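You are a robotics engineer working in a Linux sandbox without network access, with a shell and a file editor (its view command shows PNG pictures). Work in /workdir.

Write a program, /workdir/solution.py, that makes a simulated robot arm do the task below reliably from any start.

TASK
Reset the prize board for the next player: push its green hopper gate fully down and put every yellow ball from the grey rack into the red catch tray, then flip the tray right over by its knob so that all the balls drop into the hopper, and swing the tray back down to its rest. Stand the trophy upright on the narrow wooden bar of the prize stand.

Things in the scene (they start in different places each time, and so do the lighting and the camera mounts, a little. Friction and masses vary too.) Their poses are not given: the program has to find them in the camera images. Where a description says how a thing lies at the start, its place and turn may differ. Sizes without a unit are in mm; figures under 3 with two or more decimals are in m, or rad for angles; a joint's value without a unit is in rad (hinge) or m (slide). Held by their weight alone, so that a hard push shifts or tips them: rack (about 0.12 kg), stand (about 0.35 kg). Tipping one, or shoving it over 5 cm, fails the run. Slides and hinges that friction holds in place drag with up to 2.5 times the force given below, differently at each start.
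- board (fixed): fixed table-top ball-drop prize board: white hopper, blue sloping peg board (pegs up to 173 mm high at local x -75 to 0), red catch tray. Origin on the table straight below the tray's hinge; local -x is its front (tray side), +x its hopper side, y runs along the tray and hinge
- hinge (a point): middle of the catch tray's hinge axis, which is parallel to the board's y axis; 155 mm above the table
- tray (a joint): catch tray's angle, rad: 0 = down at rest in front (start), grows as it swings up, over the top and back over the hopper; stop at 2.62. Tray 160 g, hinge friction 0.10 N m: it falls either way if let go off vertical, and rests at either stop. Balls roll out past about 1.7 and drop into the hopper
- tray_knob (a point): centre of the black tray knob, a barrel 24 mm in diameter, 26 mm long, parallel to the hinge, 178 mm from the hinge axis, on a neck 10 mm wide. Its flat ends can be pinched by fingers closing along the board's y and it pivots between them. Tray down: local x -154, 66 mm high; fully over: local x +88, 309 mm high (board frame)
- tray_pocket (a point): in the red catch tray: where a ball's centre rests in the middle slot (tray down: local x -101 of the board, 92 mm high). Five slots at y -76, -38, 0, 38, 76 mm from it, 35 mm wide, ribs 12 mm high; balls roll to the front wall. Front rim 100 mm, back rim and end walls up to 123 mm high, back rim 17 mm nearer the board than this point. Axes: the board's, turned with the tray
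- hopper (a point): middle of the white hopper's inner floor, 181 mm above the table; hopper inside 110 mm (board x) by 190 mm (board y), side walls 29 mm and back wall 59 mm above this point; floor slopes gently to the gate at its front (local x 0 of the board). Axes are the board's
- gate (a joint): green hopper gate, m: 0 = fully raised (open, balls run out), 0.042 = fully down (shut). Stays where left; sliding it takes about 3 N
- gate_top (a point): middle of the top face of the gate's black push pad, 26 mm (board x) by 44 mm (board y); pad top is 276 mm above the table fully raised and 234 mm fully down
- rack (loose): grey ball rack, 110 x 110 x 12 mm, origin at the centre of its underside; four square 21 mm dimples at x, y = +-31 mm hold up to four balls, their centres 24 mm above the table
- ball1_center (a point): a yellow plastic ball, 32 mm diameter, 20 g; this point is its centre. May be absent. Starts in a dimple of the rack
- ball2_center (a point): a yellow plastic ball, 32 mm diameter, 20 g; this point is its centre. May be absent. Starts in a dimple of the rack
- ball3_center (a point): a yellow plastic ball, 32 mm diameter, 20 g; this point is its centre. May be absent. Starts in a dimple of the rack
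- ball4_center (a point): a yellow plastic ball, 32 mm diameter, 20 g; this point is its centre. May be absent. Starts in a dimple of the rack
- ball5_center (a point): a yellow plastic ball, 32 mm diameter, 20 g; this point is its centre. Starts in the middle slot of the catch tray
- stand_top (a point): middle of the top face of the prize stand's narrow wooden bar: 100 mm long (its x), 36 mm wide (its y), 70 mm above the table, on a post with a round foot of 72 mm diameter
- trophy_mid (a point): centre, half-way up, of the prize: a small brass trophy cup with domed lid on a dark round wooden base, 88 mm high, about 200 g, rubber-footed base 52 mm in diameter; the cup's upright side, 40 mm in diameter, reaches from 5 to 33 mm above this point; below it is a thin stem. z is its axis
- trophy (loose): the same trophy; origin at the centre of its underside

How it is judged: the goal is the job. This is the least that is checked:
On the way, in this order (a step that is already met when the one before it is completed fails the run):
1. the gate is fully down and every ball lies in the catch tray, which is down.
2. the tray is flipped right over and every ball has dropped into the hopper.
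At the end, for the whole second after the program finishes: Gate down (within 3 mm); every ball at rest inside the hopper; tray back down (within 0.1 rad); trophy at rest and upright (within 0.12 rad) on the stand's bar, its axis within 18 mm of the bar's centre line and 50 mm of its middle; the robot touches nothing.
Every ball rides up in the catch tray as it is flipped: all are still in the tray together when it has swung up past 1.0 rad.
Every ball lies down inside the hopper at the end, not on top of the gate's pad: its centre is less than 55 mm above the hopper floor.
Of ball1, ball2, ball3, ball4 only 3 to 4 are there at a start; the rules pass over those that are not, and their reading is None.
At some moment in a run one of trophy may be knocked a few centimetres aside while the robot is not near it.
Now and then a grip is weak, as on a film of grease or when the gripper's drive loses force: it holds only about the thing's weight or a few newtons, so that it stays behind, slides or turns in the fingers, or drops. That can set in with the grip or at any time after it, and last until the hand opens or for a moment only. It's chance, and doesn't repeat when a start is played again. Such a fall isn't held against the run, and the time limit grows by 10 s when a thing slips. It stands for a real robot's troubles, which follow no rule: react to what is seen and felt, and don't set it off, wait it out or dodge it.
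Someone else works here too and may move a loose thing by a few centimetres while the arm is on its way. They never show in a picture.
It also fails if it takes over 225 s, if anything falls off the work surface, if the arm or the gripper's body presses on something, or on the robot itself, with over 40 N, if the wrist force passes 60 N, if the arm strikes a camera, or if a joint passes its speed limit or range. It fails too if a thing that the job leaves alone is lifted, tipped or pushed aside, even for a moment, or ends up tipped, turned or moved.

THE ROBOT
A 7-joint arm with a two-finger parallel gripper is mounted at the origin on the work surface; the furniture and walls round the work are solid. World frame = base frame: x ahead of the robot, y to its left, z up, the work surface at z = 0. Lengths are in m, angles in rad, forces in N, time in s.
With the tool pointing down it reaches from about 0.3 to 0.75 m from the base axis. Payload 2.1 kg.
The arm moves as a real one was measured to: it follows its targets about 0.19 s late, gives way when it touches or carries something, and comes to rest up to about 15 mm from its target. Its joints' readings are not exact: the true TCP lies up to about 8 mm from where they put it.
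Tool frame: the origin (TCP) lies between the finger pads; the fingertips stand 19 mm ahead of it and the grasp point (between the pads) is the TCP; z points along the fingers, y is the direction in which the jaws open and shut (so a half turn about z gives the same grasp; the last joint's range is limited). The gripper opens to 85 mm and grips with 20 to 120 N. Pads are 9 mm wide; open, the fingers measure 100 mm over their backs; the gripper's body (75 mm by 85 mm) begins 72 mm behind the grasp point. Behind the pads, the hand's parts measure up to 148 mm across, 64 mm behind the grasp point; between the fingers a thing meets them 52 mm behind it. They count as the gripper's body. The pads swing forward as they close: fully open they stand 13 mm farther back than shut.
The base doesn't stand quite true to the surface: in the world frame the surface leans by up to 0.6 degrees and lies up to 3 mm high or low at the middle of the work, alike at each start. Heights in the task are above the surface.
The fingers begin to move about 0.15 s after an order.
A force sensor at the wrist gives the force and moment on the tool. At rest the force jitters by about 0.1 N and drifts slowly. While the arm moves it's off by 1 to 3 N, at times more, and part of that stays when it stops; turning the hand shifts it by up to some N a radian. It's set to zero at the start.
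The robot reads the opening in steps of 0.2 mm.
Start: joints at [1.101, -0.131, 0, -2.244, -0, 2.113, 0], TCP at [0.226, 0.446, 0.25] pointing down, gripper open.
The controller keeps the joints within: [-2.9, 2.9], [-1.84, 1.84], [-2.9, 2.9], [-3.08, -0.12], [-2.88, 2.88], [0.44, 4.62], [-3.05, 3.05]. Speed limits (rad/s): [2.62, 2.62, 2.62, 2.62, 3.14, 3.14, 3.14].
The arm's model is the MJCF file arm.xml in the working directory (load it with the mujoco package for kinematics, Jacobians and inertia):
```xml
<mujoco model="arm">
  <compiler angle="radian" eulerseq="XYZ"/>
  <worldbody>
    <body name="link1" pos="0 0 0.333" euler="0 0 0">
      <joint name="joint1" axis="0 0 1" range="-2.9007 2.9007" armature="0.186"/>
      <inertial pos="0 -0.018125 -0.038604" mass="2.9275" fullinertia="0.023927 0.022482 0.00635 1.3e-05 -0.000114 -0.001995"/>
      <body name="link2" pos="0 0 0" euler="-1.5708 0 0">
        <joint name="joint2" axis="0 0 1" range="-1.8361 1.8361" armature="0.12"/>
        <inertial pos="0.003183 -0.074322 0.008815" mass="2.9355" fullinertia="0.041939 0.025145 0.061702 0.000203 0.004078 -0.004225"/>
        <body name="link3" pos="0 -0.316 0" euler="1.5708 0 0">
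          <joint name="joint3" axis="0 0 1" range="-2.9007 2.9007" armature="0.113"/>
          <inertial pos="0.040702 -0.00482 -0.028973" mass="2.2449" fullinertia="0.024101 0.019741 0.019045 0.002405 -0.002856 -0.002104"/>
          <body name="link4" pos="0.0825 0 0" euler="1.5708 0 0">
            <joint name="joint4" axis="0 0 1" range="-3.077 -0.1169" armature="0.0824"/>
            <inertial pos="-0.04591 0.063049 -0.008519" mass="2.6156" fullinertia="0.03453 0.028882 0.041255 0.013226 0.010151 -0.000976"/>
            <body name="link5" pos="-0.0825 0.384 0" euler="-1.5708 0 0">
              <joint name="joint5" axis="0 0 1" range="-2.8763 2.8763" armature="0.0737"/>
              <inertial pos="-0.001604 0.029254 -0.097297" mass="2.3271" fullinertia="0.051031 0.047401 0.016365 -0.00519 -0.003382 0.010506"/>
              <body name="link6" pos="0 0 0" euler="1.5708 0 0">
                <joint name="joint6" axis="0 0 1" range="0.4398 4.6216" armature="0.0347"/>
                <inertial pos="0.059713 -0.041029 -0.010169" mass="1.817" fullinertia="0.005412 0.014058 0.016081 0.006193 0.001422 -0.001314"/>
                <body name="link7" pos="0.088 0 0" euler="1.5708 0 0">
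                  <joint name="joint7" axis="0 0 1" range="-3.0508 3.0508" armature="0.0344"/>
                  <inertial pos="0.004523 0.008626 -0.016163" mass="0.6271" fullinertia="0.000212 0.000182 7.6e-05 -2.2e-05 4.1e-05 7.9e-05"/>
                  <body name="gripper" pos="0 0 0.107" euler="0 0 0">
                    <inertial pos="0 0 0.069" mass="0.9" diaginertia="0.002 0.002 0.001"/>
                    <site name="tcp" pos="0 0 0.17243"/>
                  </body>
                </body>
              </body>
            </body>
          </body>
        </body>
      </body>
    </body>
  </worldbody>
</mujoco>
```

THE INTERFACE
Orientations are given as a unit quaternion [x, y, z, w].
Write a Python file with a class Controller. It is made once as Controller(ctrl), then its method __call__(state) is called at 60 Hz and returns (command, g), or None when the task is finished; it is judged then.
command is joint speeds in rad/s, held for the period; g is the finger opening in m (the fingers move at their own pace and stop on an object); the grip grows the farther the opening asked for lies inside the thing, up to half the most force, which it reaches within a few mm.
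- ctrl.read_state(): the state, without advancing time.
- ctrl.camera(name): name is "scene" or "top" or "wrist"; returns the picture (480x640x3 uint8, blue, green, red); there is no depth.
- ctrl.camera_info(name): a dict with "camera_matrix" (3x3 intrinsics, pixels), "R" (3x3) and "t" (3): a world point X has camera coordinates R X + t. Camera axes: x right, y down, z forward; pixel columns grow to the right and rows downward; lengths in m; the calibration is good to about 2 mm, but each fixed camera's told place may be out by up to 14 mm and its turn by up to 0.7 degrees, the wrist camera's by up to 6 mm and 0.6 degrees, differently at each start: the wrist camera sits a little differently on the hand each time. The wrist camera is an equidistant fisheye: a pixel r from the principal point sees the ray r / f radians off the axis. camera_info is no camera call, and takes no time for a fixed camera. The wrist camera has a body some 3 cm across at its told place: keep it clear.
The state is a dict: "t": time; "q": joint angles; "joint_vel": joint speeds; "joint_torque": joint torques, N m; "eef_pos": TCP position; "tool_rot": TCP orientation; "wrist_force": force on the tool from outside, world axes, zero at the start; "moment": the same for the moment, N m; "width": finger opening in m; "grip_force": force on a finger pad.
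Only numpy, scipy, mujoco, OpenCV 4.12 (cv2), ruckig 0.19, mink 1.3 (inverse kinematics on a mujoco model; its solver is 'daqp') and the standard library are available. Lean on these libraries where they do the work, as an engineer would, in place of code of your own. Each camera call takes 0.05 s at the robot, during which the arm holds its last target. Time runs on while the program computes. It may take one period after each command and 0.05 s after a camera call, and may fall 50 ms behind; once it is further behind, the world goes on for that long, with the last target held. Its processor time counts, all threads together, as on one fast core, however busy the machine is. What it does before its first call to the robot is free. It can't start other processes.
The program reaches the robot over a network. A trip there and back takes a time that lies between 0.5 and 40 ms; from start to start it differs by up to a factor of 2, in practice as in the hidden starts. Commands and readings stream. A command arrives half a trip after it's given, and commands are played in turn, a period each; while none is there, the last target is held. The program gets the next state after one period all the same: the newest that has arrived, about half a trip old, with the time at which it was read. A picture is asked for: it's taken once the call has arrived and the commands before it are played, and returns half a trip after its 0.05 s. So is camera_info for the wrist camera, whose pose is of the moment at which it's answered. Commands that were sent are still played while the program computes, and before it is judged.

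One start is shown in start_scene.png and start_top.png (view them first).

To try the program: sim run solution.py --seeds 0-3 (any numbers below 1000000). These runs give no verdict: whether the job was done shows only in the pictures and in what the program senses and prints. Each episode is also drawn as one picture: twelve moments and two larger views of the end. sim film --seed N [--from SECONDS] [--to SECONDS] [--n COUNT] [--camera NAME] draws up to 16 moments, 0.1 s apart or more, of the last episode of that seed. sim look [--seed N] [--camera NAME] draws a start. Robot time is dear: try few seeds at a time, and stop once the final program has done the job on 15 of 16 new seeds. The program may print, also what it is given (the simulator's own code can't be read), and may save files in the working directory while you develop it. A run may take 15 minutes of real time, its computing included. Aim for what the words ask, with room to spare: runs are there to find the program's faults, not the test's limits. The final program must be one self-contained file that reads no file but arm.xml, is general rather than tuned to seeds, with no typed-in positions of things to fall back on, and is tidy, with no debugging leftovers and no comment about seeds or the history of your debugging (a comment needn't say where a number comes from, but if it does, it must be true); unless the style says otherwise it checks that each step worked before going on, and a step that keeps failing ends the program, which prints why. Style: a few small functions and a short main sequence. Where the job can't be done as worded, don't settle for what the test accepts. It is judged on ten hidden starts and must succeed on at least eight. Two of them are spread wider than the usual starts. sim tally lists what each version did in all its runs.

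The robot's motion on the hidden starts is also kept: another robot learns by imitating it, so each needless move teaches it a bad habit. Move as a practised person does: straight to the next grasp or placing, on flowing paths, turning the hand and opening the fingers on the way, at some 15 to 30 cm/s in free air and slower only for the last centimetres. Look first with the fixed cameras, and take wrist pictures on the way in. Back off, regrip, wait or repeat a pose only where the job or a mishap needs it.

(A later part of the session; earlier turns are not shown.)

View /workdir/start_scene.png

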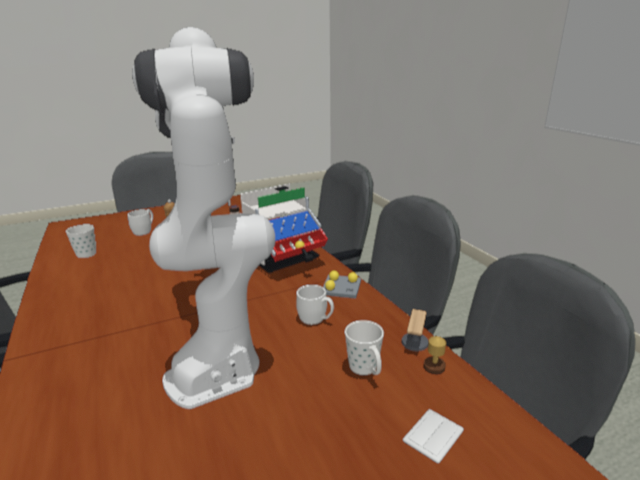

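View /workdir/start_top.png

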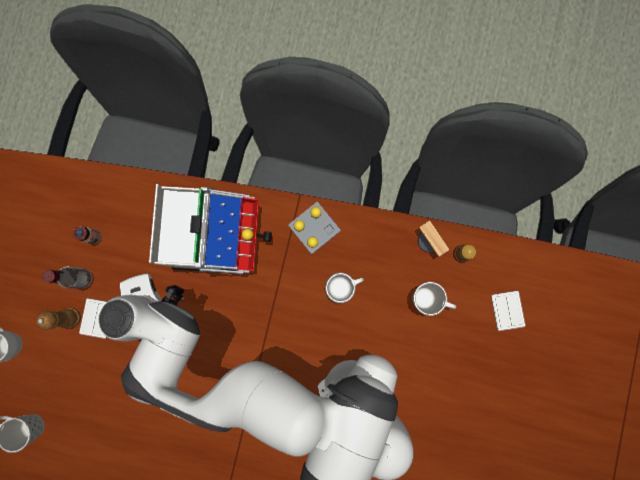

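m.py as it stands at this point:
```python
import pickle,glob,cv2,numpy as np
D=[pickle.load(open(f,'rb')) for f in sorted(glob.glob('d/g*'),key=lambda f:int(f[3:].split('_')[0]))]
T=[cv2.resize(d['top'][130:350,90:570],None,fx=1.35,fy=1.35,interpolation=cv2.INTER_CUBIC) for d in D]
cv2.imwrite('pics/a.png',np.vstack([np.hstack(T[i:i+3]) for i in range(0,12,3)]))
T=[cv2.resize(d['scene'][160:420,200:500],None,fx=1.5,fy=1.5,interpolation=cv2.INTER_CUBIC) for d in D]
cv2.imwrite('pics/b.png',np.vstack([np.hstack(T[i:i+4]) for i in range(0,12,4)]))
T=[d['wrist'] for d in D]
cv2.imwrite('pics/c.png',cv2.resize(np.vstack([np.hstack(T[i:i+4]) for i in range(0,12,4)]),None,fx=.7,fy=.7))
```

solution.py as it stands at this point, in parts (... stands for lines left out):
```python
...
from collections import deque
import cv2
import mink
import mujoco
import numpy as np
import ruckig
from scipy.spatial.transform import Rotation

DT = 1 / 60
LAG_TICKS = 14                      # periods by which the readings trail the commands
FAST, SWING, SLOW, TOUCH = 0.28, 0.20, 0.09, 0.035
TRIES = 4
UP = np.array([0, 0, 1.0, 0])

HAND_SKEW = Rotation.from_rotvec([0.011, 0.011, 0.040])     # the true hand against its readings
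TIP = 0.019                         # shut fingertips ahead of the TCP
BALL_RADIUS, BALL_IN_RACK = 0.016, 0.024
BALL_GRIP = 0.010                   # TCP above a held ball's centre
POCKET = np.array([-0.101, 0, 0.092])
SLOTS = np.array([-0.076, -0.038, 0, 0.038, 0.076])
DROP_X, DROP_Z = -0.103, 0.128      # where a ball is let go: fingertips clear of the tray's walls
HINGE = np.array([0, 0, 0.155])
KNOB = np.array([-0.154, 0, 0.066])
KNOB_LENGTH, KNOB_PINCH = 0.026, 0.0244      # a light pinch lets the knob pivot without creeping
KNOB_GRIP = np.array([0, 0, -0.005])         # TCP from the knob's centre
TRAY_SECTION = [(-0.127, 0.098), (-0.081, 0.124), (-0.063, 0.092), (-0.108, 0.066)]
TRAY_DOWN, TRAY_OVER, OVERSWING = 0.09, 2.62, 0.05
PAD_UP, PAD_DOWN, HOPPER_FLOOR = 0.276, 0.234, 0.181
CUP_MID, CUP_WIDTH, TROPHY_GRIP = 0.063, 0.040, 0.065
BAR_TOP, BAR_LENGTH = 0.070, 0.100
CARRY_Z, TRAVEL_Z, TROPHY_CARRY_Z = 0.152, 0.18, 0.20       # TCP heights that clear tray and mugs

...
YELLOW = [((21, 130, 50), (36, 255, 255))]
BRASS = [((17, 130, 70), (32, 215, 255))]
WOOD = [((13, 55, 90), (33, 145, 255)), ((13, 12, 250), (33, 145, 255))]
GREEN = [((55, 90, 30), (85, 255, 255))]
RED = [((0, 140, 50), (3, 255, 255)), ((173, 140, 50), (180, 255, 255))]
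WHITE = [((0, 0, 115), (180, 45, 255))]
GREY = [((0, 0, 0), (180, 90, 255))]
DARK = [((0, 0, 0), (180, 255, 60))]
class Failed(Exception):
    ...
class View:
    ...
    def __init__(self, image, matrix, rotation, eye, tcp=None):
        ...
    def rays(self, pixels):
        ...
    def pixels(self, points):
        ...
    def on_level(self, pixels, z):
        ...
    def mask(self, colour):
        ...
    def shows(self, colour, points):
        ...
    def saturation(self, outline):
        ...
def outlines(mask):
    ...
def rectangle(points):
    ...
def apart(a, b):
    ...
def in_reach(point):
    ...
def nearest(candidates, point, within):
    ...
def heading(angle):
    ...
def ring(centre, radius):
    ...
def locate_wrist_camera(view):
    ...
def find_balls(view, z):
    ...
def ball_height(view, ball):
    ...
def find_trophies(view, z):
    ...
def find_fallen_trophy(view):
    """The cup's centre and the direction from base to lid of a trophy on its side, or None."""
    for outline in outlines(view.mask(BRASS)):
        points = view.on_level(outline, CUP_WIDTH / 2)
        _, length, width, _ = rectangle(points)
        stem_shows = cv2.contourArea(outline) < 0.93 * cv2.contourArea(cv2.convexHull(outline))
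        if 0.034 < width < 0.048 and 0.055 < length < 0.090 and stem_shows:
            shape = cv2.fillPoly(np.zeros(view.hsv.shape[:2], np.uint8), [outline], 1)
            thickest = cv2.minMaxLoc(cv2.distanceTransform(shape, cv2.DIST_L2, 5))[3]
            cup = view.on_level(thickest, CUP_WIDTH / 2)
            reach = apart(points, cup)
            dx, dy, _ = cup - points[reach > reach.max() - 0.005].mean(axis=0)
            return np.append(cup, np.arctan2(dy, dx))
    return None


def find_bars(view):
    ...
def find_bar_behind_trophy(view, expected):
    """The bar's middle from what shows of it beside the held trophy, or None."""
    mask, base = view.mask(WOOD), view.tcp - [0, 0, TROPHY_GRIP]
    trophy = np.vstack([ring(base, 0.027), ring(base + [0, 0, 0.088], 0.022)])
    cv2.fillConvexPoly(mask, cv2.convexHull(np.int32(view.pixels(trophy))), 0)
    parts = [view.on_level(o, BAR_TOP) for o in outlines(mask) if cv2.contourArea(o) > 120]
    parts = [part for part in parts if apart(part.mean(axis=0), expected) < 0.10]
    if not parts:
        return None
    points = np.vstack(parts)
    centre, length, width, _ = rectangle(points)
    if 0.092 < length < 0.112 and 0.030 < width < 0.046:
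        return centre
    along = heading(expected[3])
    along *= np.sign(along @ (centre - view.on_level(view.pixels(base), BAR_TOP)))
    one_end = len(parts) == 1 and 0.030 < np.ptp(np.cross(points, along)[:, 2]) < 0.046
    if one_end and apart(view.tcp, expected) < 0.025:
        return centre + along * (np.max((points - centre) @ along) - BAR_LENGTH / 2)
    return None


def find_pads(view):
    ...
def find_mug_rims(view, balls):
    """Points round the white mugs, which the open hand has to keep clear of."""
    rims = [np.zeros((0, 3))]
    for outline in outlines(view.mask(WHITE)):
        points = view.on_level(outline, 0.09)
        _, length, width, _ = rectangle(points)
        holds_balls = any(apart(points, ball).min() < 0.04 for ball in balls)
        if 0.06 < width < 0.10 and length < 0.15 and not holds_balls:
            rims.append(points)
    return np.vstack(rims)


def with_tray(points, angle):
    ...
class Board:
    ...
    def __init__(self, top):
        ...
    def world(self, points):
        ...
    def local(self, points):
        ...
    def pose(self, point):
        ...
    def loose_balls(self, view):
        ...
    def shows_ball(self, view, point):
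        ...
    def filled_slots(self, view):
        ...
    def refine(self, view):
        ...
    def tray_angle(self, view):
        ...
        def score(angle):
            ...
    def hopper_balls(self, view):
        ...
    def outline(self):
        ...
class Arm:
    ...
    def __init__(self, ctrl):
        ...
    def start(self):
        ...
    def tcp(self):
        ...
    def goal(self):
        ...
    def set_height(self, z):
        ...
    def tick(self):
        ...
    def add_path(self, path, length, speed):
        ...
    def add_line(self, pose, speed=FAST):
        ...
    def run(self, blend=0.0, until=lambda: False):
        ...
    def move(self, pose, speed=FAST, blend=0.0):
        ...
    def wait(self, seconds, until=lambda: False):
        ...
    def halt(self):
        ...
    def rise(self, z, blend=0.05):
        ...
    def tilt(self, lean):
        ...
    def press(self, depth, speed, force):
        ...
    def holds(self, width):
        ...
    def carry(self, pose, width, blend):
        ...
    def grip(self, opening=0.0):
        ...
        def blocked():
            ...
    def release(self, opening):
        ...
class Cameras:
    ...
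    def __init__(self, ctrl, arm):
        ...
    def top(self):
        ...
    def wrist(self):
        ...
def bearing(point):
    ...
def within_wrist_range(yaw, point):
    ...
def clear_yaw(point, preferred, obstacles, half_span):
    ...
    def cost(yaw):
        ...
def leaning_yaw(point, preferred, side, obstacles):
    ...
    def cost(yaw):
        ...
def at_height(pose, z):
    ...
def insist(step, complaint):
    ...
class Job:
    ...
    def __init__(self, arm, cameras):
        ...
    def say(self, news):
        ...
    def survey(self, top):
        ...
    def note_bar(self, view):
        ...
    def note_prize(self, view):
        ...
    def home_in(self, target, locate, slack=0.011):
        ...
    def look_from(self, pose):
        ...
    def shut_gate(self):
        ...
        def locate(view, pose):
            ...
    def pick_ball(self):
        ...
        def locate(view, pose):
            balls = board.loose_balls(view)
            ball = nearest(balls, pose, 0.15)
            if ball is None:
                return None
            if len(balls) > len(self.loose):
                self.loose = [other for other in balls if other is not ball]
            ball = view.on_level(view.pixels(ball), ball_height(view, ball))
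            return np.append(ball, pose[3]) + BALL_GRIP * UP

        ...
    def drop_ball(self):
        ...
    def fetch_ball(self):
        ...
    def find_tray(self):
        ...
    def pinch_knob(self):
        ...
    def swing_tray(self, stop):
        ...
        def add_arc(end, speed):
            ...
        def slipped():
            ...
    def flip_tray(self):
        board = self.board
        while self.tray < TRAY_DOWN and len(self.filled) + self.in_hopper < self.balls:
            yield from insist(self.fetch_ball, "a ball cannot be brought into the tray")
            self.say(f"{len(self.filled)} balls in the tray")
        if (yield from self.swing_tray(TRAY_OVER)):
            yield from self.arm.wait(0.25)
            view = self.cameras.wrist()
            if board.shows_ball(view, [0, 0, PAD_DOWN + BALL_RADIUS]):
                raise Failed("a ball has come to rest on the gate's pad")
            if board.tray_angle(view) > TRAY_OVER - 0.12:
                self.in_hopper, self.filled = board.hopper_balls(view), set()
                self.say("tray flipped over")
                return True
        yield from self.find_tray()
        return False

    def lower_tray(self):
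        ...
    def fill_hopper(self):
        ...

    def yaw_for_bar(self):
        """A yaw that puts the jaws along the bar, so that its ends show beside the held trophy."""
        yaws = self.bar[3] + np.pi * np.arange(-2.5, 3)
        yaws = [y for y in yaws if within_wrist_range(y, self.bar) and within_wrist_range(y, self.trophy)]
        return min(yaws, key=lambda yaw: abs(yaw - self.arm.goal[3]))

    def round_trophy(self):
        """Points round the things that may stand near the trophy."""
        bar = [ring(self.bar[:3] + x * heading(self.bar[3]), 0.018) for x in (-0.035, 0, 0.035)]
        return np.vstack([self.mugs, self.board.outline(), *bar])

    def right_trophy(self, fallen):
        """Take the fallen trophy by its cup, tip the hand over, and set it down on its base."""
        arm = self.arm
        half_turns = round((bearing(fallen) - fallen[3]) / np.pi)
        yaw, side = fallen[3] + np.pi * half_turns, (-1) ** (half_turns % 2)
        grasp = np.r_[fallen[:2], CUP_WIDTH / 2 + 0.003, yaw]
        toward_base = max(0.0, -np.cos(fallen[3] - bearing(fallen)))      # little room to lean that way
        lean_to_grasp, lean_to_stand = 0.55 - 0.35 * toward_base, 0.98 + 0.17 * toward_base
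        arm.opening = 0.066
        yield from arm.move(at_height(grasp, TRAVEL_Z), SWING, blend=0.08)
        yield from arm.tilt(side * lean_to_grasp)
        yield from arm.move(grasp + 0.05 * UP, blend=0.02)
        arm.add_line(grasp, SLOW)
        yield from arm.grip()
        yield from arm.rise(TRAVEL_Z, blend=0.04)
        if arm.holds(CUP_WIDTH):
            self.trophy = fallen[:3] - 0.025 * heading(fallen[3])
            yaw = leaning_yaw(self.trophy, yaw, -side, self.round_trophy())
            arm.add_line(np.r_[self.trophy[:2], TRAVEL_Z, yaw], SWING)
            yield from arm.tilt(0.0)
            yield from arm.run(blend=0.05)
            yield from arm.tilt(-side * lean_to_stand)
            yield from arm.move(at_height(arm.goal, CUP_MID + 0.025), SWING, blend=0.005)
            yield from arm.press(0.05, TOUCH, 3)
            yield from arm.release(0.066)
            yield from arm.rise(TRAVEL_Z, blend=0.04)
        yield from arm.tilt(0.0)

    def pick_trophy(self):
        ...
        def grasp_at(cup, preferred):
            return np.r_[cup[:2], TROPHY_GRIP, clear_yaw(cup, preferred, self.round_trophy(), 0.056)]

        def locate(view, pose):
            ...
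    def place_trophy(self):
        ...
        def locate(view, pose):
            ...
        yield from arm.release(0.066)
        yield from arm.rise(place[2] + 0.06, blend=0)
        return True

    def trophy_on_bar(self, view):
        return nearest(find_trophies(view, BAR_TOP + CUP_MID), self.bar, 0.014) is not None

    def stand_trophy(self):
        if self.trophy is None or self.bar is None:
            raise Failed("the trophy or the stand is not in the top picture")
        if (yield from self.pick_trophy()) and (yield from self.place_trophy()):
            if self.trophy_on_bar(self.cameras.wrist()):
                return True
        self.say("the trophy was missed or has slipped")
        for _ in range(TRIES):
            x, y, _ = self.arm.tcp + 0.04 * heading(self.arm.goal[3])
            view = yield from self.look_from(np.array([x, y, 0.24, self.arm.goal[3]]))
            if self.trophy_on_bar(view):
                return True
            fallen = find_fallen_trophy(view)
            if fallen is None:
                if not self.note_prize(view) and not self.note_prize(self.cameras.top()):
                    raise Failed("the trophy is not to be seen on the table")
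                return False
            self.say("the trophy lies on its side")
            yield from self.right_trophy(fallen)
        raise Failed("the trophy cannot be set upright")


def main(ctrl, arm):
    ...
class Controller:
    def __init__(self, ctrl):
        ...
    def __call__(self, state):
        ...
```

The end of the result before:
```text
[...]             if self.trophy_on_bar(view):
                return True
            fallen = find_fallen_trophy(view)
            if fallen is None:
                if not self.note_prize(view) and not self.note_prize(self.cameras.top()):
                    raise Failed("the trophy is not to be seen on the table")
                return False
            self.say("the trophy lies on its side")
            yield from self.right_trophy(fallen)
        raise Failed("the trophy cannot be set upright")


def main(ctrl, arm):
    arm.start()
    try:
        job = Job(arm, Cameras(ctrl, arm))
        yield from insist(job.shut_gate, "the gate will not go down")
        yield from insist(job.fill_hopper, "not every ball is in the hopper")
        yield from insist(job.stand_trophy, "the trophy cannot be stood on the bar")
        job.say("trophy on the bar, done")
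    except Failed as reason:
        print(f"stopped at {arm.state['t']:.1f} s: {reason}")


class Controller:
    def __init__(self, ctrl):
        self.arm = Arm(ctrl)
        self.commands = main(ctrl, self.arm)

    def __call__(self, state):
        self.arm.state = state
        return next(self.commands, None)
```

```bash
cd /workdir; python - <<'E'
s=open('solution.py').read()
def rep(a,b):
    global s
    assert s.count(a)==1,a
    s=s.replace(a,b)
rep('''                self.loose = [other for other in balls if other is not ball]
''','''                self.loose = [other for other in balls if other is not ball]
                seen = len(balls) + len(self.filled) + self.in_hopper
                self.balls = max(self.balls, min(seen, len(SLOTS)))
''')
rep('''        _, length, width, _ = rectangle(points)
        stem_shows''','''        centre, length, width, _ = rectangle(points)
        stem_shows''')
rep('0.090 and stem_shows:','0.090 and stem_shows and in_reach(centre):')
rep('FAST, SWING, SLOW, TOUCH = 0.28, 0.20, 0.09, 0.035','FAST, SWING, SLOW, TOUCH = 0.28, 0.20, 0.09, 0.035          # speeds, m/s')
rep('(-0.108, 0.066)]','(-0.108, 0.066)]     # (x, z), tray down')
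rep('round_trophy(self):','trophy_obstacles(self):')
s=s.replace('self.round_trophy()','self.trophy_obstacles()')
rep('''    def stand_trophy(self):
        if self.trophy''','''    def stand_trophy(self):
        if self.trophy''')
a=s.index('    def stand_trophy(');b=s.index('def main(')
s=s[:a]+'''    def find_trophy(self):
        """After a mishap: find the trophy, righting it if it fell; returns whether it is on the bar."""
        arm = self.arm
        for _ in range(TRIES):
            x, y, _ = arm.tcp + 0.04 * heading(arm.goal[3])
            view = yield from self.look_from(np.array([x, y, 0.24, arm.goal[3]]))
            if self.trophy_on_bar(view):
                return True
            fallen = find_fallen_trophy(view)
            if fallen is None:
                if not self.note_prize(view) and not self.note_prize(self.cameras.top()):
                    raise Failed("the trophy is not to be seen on the table")
                return False
            self.say("the trophy lies on its side")
            yield from self.right_trophy(fallen)
        raise Failed("the trophy cannot be set upright")

    def stand_trophy(self):
        if self.trophy is None or self.bar is None:
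            raise Failed("the trophy or the stand is not in the top picture")
        if (yield from self.pick_trophy()) and (yield from self.place_trophy()):
            if self.trophy_on_bar(self.cameras.wrist()):
                return True
        self.say("the trophy was missed or has slipped")
        return (yield from self.find_trophy())


'''+s[b:]
open('solution.py','w').write(s)
import pickle,glob,numpy as np
print(sorted({round(min(l['pose'][2] for l in pickle.load(open(f,'rb'))[0] if 'pose' in l),3) for f in glob.glob('d/r*.pkl')}))
E
sed -n 328,640p solution.py; sim run solution.py --seeds 100-103 | grep -v "balls in the tray"
```

```text
[np.float64(0.023), np.float64(0.028), np.float64(0.034), np.float64(0.065)]

        rough = max(np.linspace(0, TRAY_OVER, 27), key=score)
        return max(np.clip(rough + np.linspace(-0.08, 0.08, 17), 0, TRAY_OVER), key=score)

    def hopper_balls(self, view):
        """How many balls a view from above shows in the hopper.

        They line up along the gate, partly under its pad, so the row's yellow length counts them.
        """
        step = 0.002
        x, y = np.meshgrid(np.arange(0, 0.12, step), np.arange(-0.11, 0.11, step))
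        grid = self.world(np.c_[x.ravel(), y.ravel(), np.full(x.size, HOPPER_FLOOR + BALL_RADIUS)])
        yellow = view.shows(YELLOW, grid).reshape(x.shape)
        by_length = yellow.any(axis=1).sum() * step / (2 * BALL_RADIUS)
        by_area = yellow.sum() * step ** 2 / (np.pi * BALL_RADIUS ** 2)
        return int(max(by_length, by_area) + 0.88)

    def outline(self):
        """Points round the board's footprint and the lowered tray's knob."""
        corners = np.array([[-0.125, -0.11, 0], [-0.125, 0.11, 0], [0.125, 0.11, 0], [0.125, -0.11, 0]])
        sides = np.linspace(corners, np.roll(corners, 1, axis=0), 20).reshape(-1, 3)
        return self.world(np.vstack([sides, ring(KNOB, 0.012)]))


# ---------------------------------------------------------------- motion

class Arm:
    """Moves the hand along overlapping strokes, whose sum is one flowing path."""

    def __init__(self, ctrl):
        self.ctrl = ctrl
        model = mujoco.MjModel.from_xml_path("arm.xml")
        self.joints = mink.Configuration(model)
        self.hand = mink.FrameTask("tcp", "site", position_cost=1.0, orientation_cost=0.3)
        self.posture = mink.PostureTask(model, cost=[0, 0, 0.02, 0, 0, 0, 0])
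        self.limits = [mink.ConfigurationLimit(model, min_distance_from_limits=0.08),
                       mink.VelocityLimit(model, {model.joint(j).name: 1.8 for j in range(7)})]
        self.steps = np.zeros((0, 4))       # the change of pose in each coming period
        self.trim = np.zeros(3)             # makes up for the arm's friction and sag
        self.trimming = True
        self.table = 0.0                    # the table's height as the joints read it
        self.lean = 0.0                     # of the hand's back toward its yaw's direction
        self.opening = 0.085
        self.state = None

    def start(self):
        self.joints.update(self.state["q"])
        self.posture.set_target(self.state["q"])
        axis = (Rotation.from_quat(self.state["tool_rot"]) * HAND_SKEW).apply([1, 0, 0])
        self.pose = np.append(self.tcp, np.arctan2(axis[1], axis[0]))
        self.trail = deque([self.tcp] * LAG_TICKS, maxlen=LAG_TICKS)
        self.heights = deque([self.tcp[2]] * 6, maxlen=6)
        self.forces = deque([0.0] * 4, maxlen=4)

    @property
    def tcp(self):
        return self.state["eef_pos"] - [0, 0, self.table]

    @property
    def goal(self):
        return self.pose + self.steps.sum(axis=0)

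    def set_height(self, z):
        """Take the TCP to be at height z now."""
        error = self.tcp[2] - z
        self.table += error
        self.pose = self.pose - error * UP

    def tick(self):
        if len(self.steps):
            self.pose, self.steps = self.pose + self.steps[0], self.steps[1:]
        travel = self.pose[:3] - self.trail[0]
        if apart(travel, [0, 0]) > 0.02:
            self.trim *= 1 - 3.0 * DT
        elif self.trimming and apart(travel, [0, 0]) < 0.006:
            error = (self.trail[0] - self.tcp) * [1, 1, abs(travel[2]) < 0.01]
            self.trim = np.clip(self.trim + 2.5 * DT * error, -0.012, 0.012)
        self.trail.append(self.pose[:3])
        self.heights.append(self.tcp[2])
        self.forces.append(np.linalg.norm(self.state["wrist_force"]))
        if min(self.forces) > 35:
            raise Failed("the hand has run into something")
        rotation = mink.SO3.from_rpy_radians(np.pi, self.lean, self.pose[3] + HAND_SKEW.as_rotvec()[2])
        position = self.pose[:3] + self.trim + [0, 0, self.table]
        self.hand.set_target(mink.SE3.from_rotation_and_translation(rotation, position))
        speeds = mink.solve_ik(self.joints, [self.hand, self.posture], DT, "daqp", 1e-4,
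                               limits=self.limits)
        self.joints.integrate_inplace(speeds, DT)
        return speeds, self.opening

    def add_path(self, path, length, speed):
        """Lay a jerk-limited run along path(u), u from 0 to 1, over the motion under way."""
        order, profile = ruckig.InputParameter(1), ruckig.Trajectory(1)
        order.target_position = [max(length, 1e-4)]
        order.max_velocity, order.max_acceleration, order.max_jerk = [speed], [0.9], [6.0]
        ruckig.Ruckig(1).calculate(order, profile)
        times = np.linspace(0, profile.duration, int(profile.duration / DT) + 2)
        u = np.array([profile.at_time(t)[0][0] for t in times]) / order.target_position[0]
        steps = np.diff(path(u), axis=0)
        short, long = sorted([steps, self.steps], key=len)
        self.steps = long + np.pad(short, ((0, len(long) - len(short)), (0, 0)))

    def add_line(self, pose, speed=FAST):
        change = pose - self.goal
        length = max(np.linalg.norm(change[:3]), 0.2 * abs(change[3]))
        self.add_path(lambda u: np.outer(u, change), length, speed)

    def run(self, blend=0.0, until=lambda: False):
        """Go on until the goal is within blend; returns True if until() came true first."""
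        while len(self.steps) and np.linalg.norm(self.steps.sum(axis=0) * [1, 1, 1, 0.2]) >= blend:
            if until():
                return True
            yield self.tick()
        return False

    def move(self, pose, speed=FAST, blend=0.0):
        self.add_line(pose, speed)
        yield from self.run(blend)

    def wait(self, seconds, until=lambda: False):
        for _ in range(round(seconds / DT)):
            if until():
                return True
            yield self.tick()
        return False

    def halt(self):
        self.steps = self.steps[:0]

    def rise(self, z, blend=0.05):
        goal = self.goal
        if goal[2] < z:
            yield from self.move(goal + (z - goal[2]) * UP, blend=blend)

    def tilt(self, lean):
        """Lean the hand about the axis of its jaws, while the motion under way goes on."""
        start = self.lean
        for phase in np.linspace(0, np.pi, int(abs(lean - start) / 0.6 / DT) + 2):
            self.lean = start + (lean - start) * (1 - np.cos(phase)) / 2
            yield self.tick()

    def press(self, depth, speed, force):
        """Go on down until the hand is stopped with that force; returns whether it was."""
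        rest = self.state["wrist_force"][2]
        self.trimming = False
        self.add_line(self.goal - depth * UP, speed)
        stopped = yield from self.run(
            until=lambda: self.state["wrist_force"][2] - rest > force and np.ptp(self.heights) < 0.0008)
        self.halt()
        return stopped

    def holds(self, width):
        return abs(self.state["width"] - width) < 0.008 and self.opening < width

    def carry(self, pose, width, blend):
        """Move with a thing that wide in the fingers; stops and returns False if it is lost."""
        self.add_line(pose)
        if (yield from self.run(blend, until=lambda: not self.holds(width))):
            self.halt()
        return self.holds(width)

    def grip(self, opening=0.0):
        """Shut the fingers as the hand comes to rest, unless it meets something on the way."""
        def blocked():
            return min(self.forces) > 12

        if (yield from self.run(until=blocked)) or (yield from self.wait(0.1, blocked)):
            self.halt()
            return
        self.opening, self.trimming = opening, False
        yield from self.wait(0.6, lambda: self.state["grip_force"] > 18)
        yield from self.wait(0.08)
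        self.trimming = True

    def release(self, opening):
        self.opening = opening
        yield from self.wait(0.7, lambda: self.state["width"] > opening - 0.003)
        self.trimming = True


class Cameras:
    """Views in the arm's frame."""

    def __init__(self, ctrl, arm):
        self.ctrl, self.arm = ctrl, arm
        self.top_error = np.zeros(3)
        info, tool = ctrl.camera_info("wrist"), Rotation.from_quat(arm.state["tool_rot"])
        self.matrix, self.mount = info["camera_matrix"], info["R"] @ tool.as_matrix()
        told = tool.inv().apply(-info["R"].T @ info["t"] - arm.tcp)
        fingers = View(ctrl.camera("wrist"), self.matrix, self.mount, told, np.zeros(3))
        self.eye = locate_wrist_camera(fingers)

    def top(self):
        info = self.ctrl.camera_info("top")
        eye = -info["R"].T @ info["t"] - self.top_error
        return View(self.ctrl.camera("top"), info["camera_matrix"], info["R"], eye)

    def wrist(self):
        """The picture is taken 0.05 s before the state that follows it was read."""
        before = self.ctrl.read_state()
        image = self.ctrl.camera("wrist")
        after = self.ctrl.read_state()
        share = max(0.0, 1 - 0.05 / max(after["t"] - before["t"], 0.05))
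        tcp = (1 - share) * before["eef_pos"] + share * after["eef_pos"] - [0, 0, self.arm.table]
        turn = Rotation.from_quat([before["tool_rot"], after["tool_rot"]]).mean([1 - share, share])
        turn = turn * HAND_SKEW
        return View(image, self.matrix, self.mount @ turn.as_matrix().T, tcp + turn.apply(self.eye), tcp)


def bearing(point):
    return np.arctan2(point[1], point[0])


def within_wrist_range(yaw, point):
    return abs(yaw - bearing(point)) < 2.75


def clear_yaw(point, preferred, obstacles, half_span):
    """The yaw nearest the preferred one at which the open hand clears the obstacle points."""
    offsets, thickness, margin = obstacles[:, :2] - point[:2], 0.024, 0.015

    def cost(yaw):
        across, along = offsets @ [np.cos(yaw), np.sin(yaw)], offsets @ [-np.sin(yaw), np.cos(yaw)]
        beyond = np.maximum(abs(along) - half_span + thickness, 0)
        gap = np.hypot(across, beyond).min(initial=1.0) - thickness
        return max(margin - gap, 0) + 0.003 * abs(yaw - preferred)

    yaws = preferred + np.radians(np.arange(-90, 91, 10))
    return min((yaw for yaw in yaws if within_wrist_range(yaw, point)), key=cost)


def leaning_yaw(point, preferred, side, obstacles):
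    """A yaw at which the hand, leaning far to that side, is within reach and clear of obstacles."""
    def cost(yaw):
        hand = point + np.outer(np.linspace(0.05, 0.22, 8), side * heading(yaw))
        gap = apart(hand[:, None], obstacles).min()
        return max(0.09 - gap, 0) + 0.005 * abs(yaw - preferred)

    yaws = bearing(point) + np.radians(np.arange(-120, 121, 10))
    return min((yaw for yaw in yaws if -0.2 < side * np.cos(yaw - bearing(point)) < 0.7), key=cost)


# ---------------------------------------------------------------- the job

def at_height(pose, z):
    return np.array([pose[0], pose[1], z, pose[3]])


def insist(step, complaint):
    """Try a step until it reports that it has worked."""
    for _ in range(TRIES):
        if (yield from step()):
            return
    raise Failed(complaint)


class Job:
    """The steps, and what is known of the scene between them."""

    def __init__(self, arm, cameras):
        self.arm, self.cameras = arm, cameras
        self.first_look = cameras.top()
        self.board = Board(self.first_look)
        self.tray = 0.0
        self.filled = {len(SLOTS) // 2}
        self.in_hopper = 0
        self.balls = self.loose = self.mugs = self.trophy = self.bar = None

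    def say(self, news):
        print(f"{self.arm.state['t']:.1f} s: {news}")

    def survey(self, top):
        self.loose = self.board.loose_balls(top)
        self.balls = len(self.loose) + len(self.filled)
        self.mugs = find_mug_rims(top, self.loose)
        self.note_prize(top)

    def note_bar(self, view):
        bars = find_bars(view)
        bar = next(iter(bars), None) if self.bar is None else nearest(bars, self.bar, 0.08)
        self.bar = self.bar if bar is None else bar

    def note_prize(self, view):
        """Update the bar's and the trophy's places from a view; returns whether it shows the trophy."""
        self.note_bar(view)
        cups = [cup for cup in find_trophies(view, CUP_MID) if apart(cup, self.board.origin) > 0.2]
        trophy = next(iter(cups), None) if self.trophy is None else nearest(cups, self.trophy, 0.35)
        self.trophy = self.trophy if trophy is None else trophy
        return trophy is not None

    def home_in(self, target, locate, slack=0.011):
        """Come down toward a pose, correcting it from wrist pictures on the way.

        locate(view, pose) gives the pose as seen, or None. A late correction beyond slack makes
        the hand back off and come again. Returns the pose, with the last centimetres still
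        under way, or None if the thing cannot be found.
        """
        arm = self.arm
        for _ in range(TRIES):
            far = locate(self.cameras.wrist(), target)
            if far is not None:
                target = far
                room = arm.goal[2] - target[2] - 0.05
                yield from arm.move(at_height(target, arm.goal[2]), blend=0.01 + 0.5 * room)
            yield from arm.move(target + 0.05 * UP, blend=0.02)
            arm.add_line(target, SLOW)
            yield from arm.run(until=lambda: arm.tcp[2] - target[2] + 2 * apart(arm.tcp, target) < 0.065)
            near = locate(self.cameras.wrist(), target)
            if near is not None and apart(near, target) < slack:
                arm.add_line(near, SLOW)
                return near
            arm.halt()
            yield from arm.rise(target[2] + 0.06, blend=0.01)
seed 100: ran (39.74 s)
  peaks (forces smoothed over 0.04 s; joint_speed as a share of its limit): {'wrist_N': 14.99, 'joint_speed': 0.3}; upsets: ['trophy knocked at 15.5 s']
  printed:
    3.8 s: gate shut
    26.6 s: tray flipped over
    30.9 s: tray down, 4 of 4 balls in the hopper
    38.4 s: trophy on the bar, done
seed 101: ran (43.43 s)
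  peaks (forces smoothed over 0.04 s; joint_speed as a share of its limit): {'wrist_N': 15.33, 'joint_speed': 0.5}; upsets: ['trophy knocked at 25.8 s']
  printed:
    3.8 s: gate shut
    30.2 s: tray flipped over
    34.5 s: tray down, 5 of 5 balls in the hopper
    42.1 s: trophy on the bar, done
seed 102: ran (43.17 s)
  peaks (forces smoothed over 0.04 s; joint_speed as a share of its limit): {'wrist_N': 16.25, 'joint_speed': 0.34}; upsets: ['trophy was moved 26 mm at 5.6 s']
  printed:
    3.6 s: gate shut
    30.7 s: tray flipped over
    35.1 s: tray down, 5 of 5 balls in the hopper
    41.8 s: trophy on the bar, done
seed 103: ran (46.33 s)
  peaks (forces smoothed over 0.04 s; joint_speed as a share of its limit): {'wrist_N': 16.66, 'joint_speed': 0.51}; upsets: ['trophy was moved 18 mm at 12.3 s', 'trophy knocked at 28.2 s']
  printed:
    3.5 s: gate shut
    28.7 s: tray flipped over
    33.0 s: tray down, 4 of 4 balls in the hopper
    37.6 s: the trophy was missed or has slipped
    45.0 s: trophy on the bar, done
seed 100 drawn, picture: /workdir/pics/film_62_100.png
seed 101 drawn, picture: /workdir/pics/film_62_101.png
seed 102 drawn, picture: /workdir/pics/film_62_102.png
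seed 103 drawn, picture: /workdir/pics/film_62_103.png
4 run
```

```bash
cd /workdir; cat > ends.py <<'E'
import sys,cv2,numpy as np
T=[]
for f in sys.argv[1:]:
    im=cv2.imread(f);o=np.hstack([im[735:1035,150:480],im[790:1010,690:1130].repeat(1,0)[:0].reshape(0,0,3) if 0 else cv2.resize(im[810:1000,700:1100],(632,300))]);cv2.putText(o,f.split('_')[-1][:-4],(5,25),0,.8,(0,255,0),2);T.append(o)
T+=[T[0]*0]*(len(T)%2)
cv2.imwrite('pics/a.png',np.vstack([np.hstack(T[i:i+2]) for i in range(0,len(T),2)]))
E
python ends.py pics/film_62_10?.png; sim film --seed 103 --from 35.4 --to 38.4 --n 16 --camera wrist
```

View /workdir/pics/a.png

View /workdir/pics/part_3_103.png

```text
picture: /workdir/pics/part_3_103.png
```

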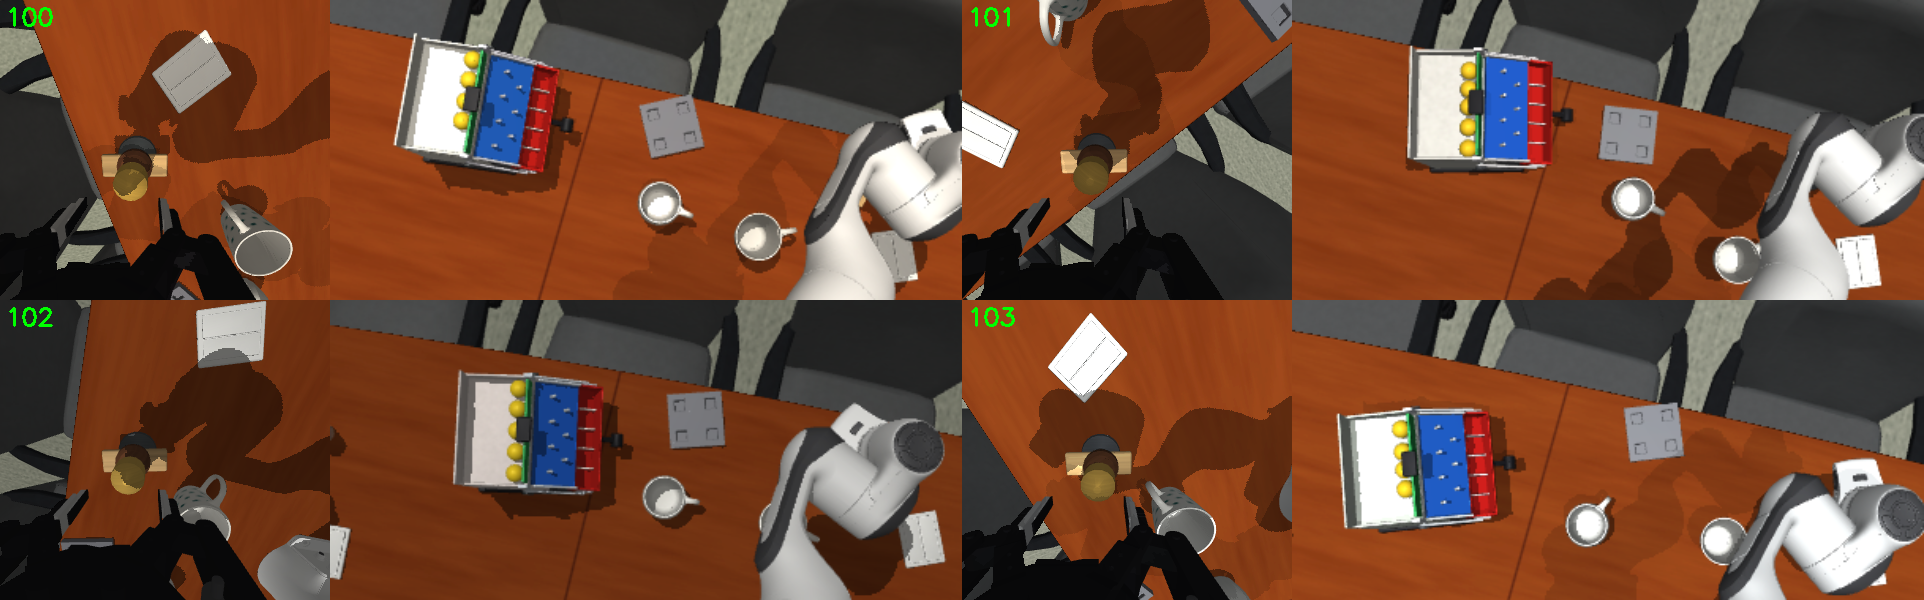

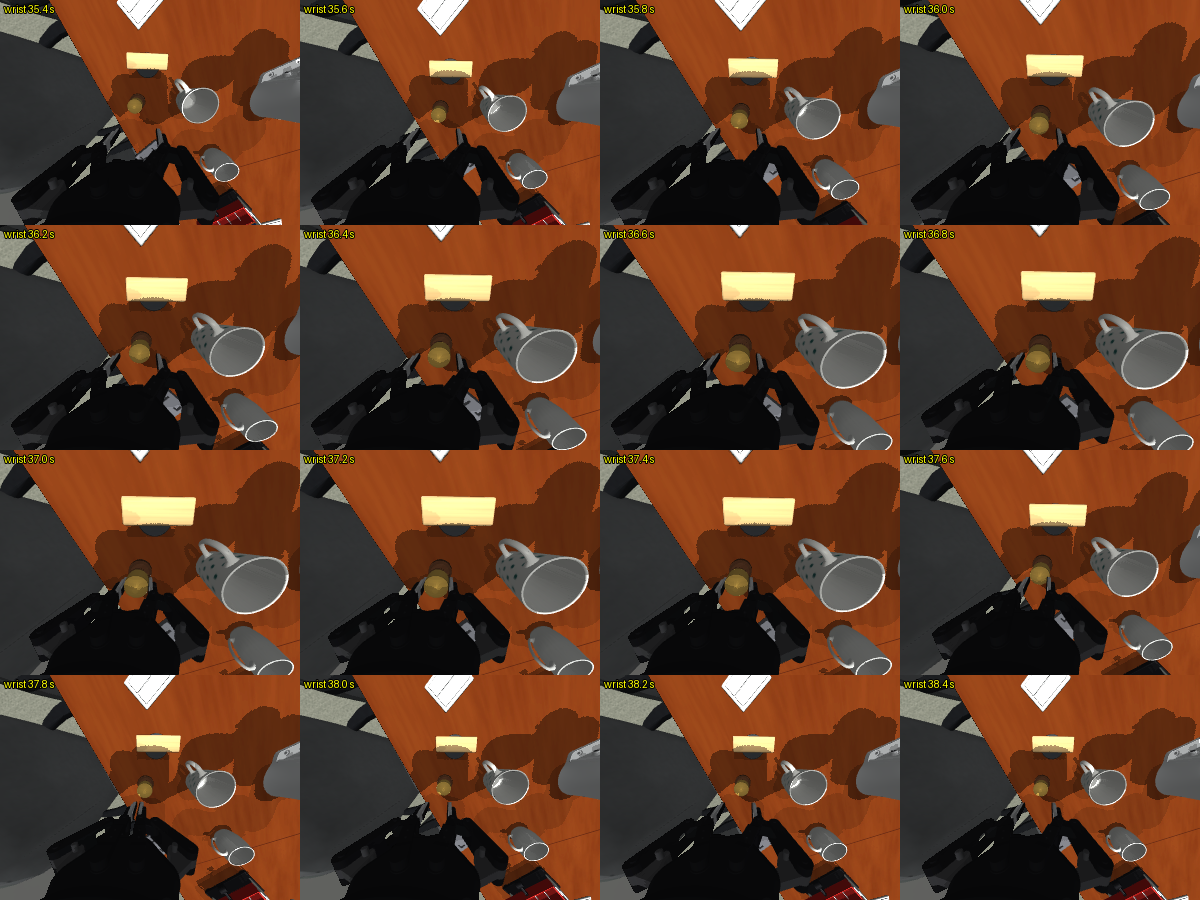

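```bash
cd /workdir; python - <<'E'
s=open('solution.py').read()
s=s.replace('''    def __init__(self, ctrl):
        self.ctrl = ctrl
        model''','''    def __init__(self):
        model''').replace('Arm(ctrl)','Arm()')
open('solution.py','w').write(s)
E
sim run solution.py --seeds 104-111 | grep -v "balls in the tray\|printed\|gate shut\|flipped over"
```

```text
seed 104: ran (44.88 s)
  peaks (forces smoothed over 0.04 s; joint_speed as a share of its limit): {'wrist_N': 18.34, 'joint_speed': 0.38}; upsets: ['trophy knocked at 23.9 s']
    35.3 s: tray down, 4 of 4 balls in the hopper
    43.5 s: trophy on the bar, done
seed 105: ran (39.99 s)
  peaks (forces smoothed over 0.04 s; joint_speed as a share of its limit): {'wrist_N': 15.75, 'joint_speed': 0.37}; upsets: ['trophy was moved 29 mm at 17.6 s']
    31.4 s: tray down, 4 of 4 balls in the hopper
    38.6 s: trophy on the bar, done
seed 106: ran (20.72 s)
  peaks (forces smoothed over 0.04 s; joint_speed as a share of its limit): {'wrist_N': 15.0, 'joint_speed': 0.33}
    stopped at 19.4 s: a ball cannot be brought into the tray
seed 107: ran (44.06 s)
  peaks (forces smoothed over 0.04 s; joint_speed as a share of its limit): {'wrist_N': 17.34, 'joint_speed': 0.37}; upsets: ['trophy knocked at 15.1 s']
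    35.8 s: tray down, 5 of 5 balls in the hopper
    42.7 s: trophy on the bar, done
seed 108: ran (49.1 s)
  peaks (forces smoothed over 0.04 s; joint_speed as a share of its limit): {'wrist_N': 15.18, 'joint_speed': 0.33}; upsets: ['trophy was moved 27 mm at 6.8 s', 'trophy knocked at 28.4 s']
    35.1 s: the knob slipped
    39.8 s: the tray stands at 0.01 rad
    39.8 s: tray down, 4 of 4 balls in the hopper
    47.7 s: trophy on the bar, done
seed 109: ran (51.39 s)
  peaks (forces smoothed over 0.04 s; joint_speed as a share of its limit): {'wrist_N': 16.54, 'joint_speed': 0.35}
    38.2 s: tray down, 5 of 5 balls in the hopper
    42.8 s: the trophy was missed or has slipped
    50.0 s: trophy on the bar, done
seed 110: ran (38.81 s)
  peaks (forces smoothed over 0.04 s; joint_speed as a share of its limit): {'wrist_N': 16.61, 'joint_speed': 0.45}
    29.1 s: tray down, 4 of 4 balls in the hopper
    37.5 s: trophy on the bar, done
seed 111: ran (50.94 s)
  peaks (forces smoothed over 0.04 s; joint_speed as a share of its limit): {'wrist_N': 18.1, 'joint_speed': 0.36}; upsets: ['trophy knocked at 19.6 s']
    37.7 s: the knob slipped
    42.4 s: the tray stands at 0.03 rad
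    42.4 s: tray down, 5 of 5 balls in the hopper
    49.6 s: trophy on the bar, done
seed 104 drawn, picture: /workdir/pics/film_70_104.png
seed 105 drawn, picture: /workdir/pics/film_70_105.png
seed 106 drawn, picture: /workdir/pics/film_70_106.png
seed 107 drawn, picture: /workdir/pics/film_70_107.png
seed 108 drawn, picture: /workdir/pics/film_70_108.png
seed 109 drawn, picture: /workdir/pics/film_70_109.png
seed 110 drawn, picture: /workdir/pics/film_70_110.png
seed 111 drawn, picture: /workdir/pics/film_70_111.png
8 run
```

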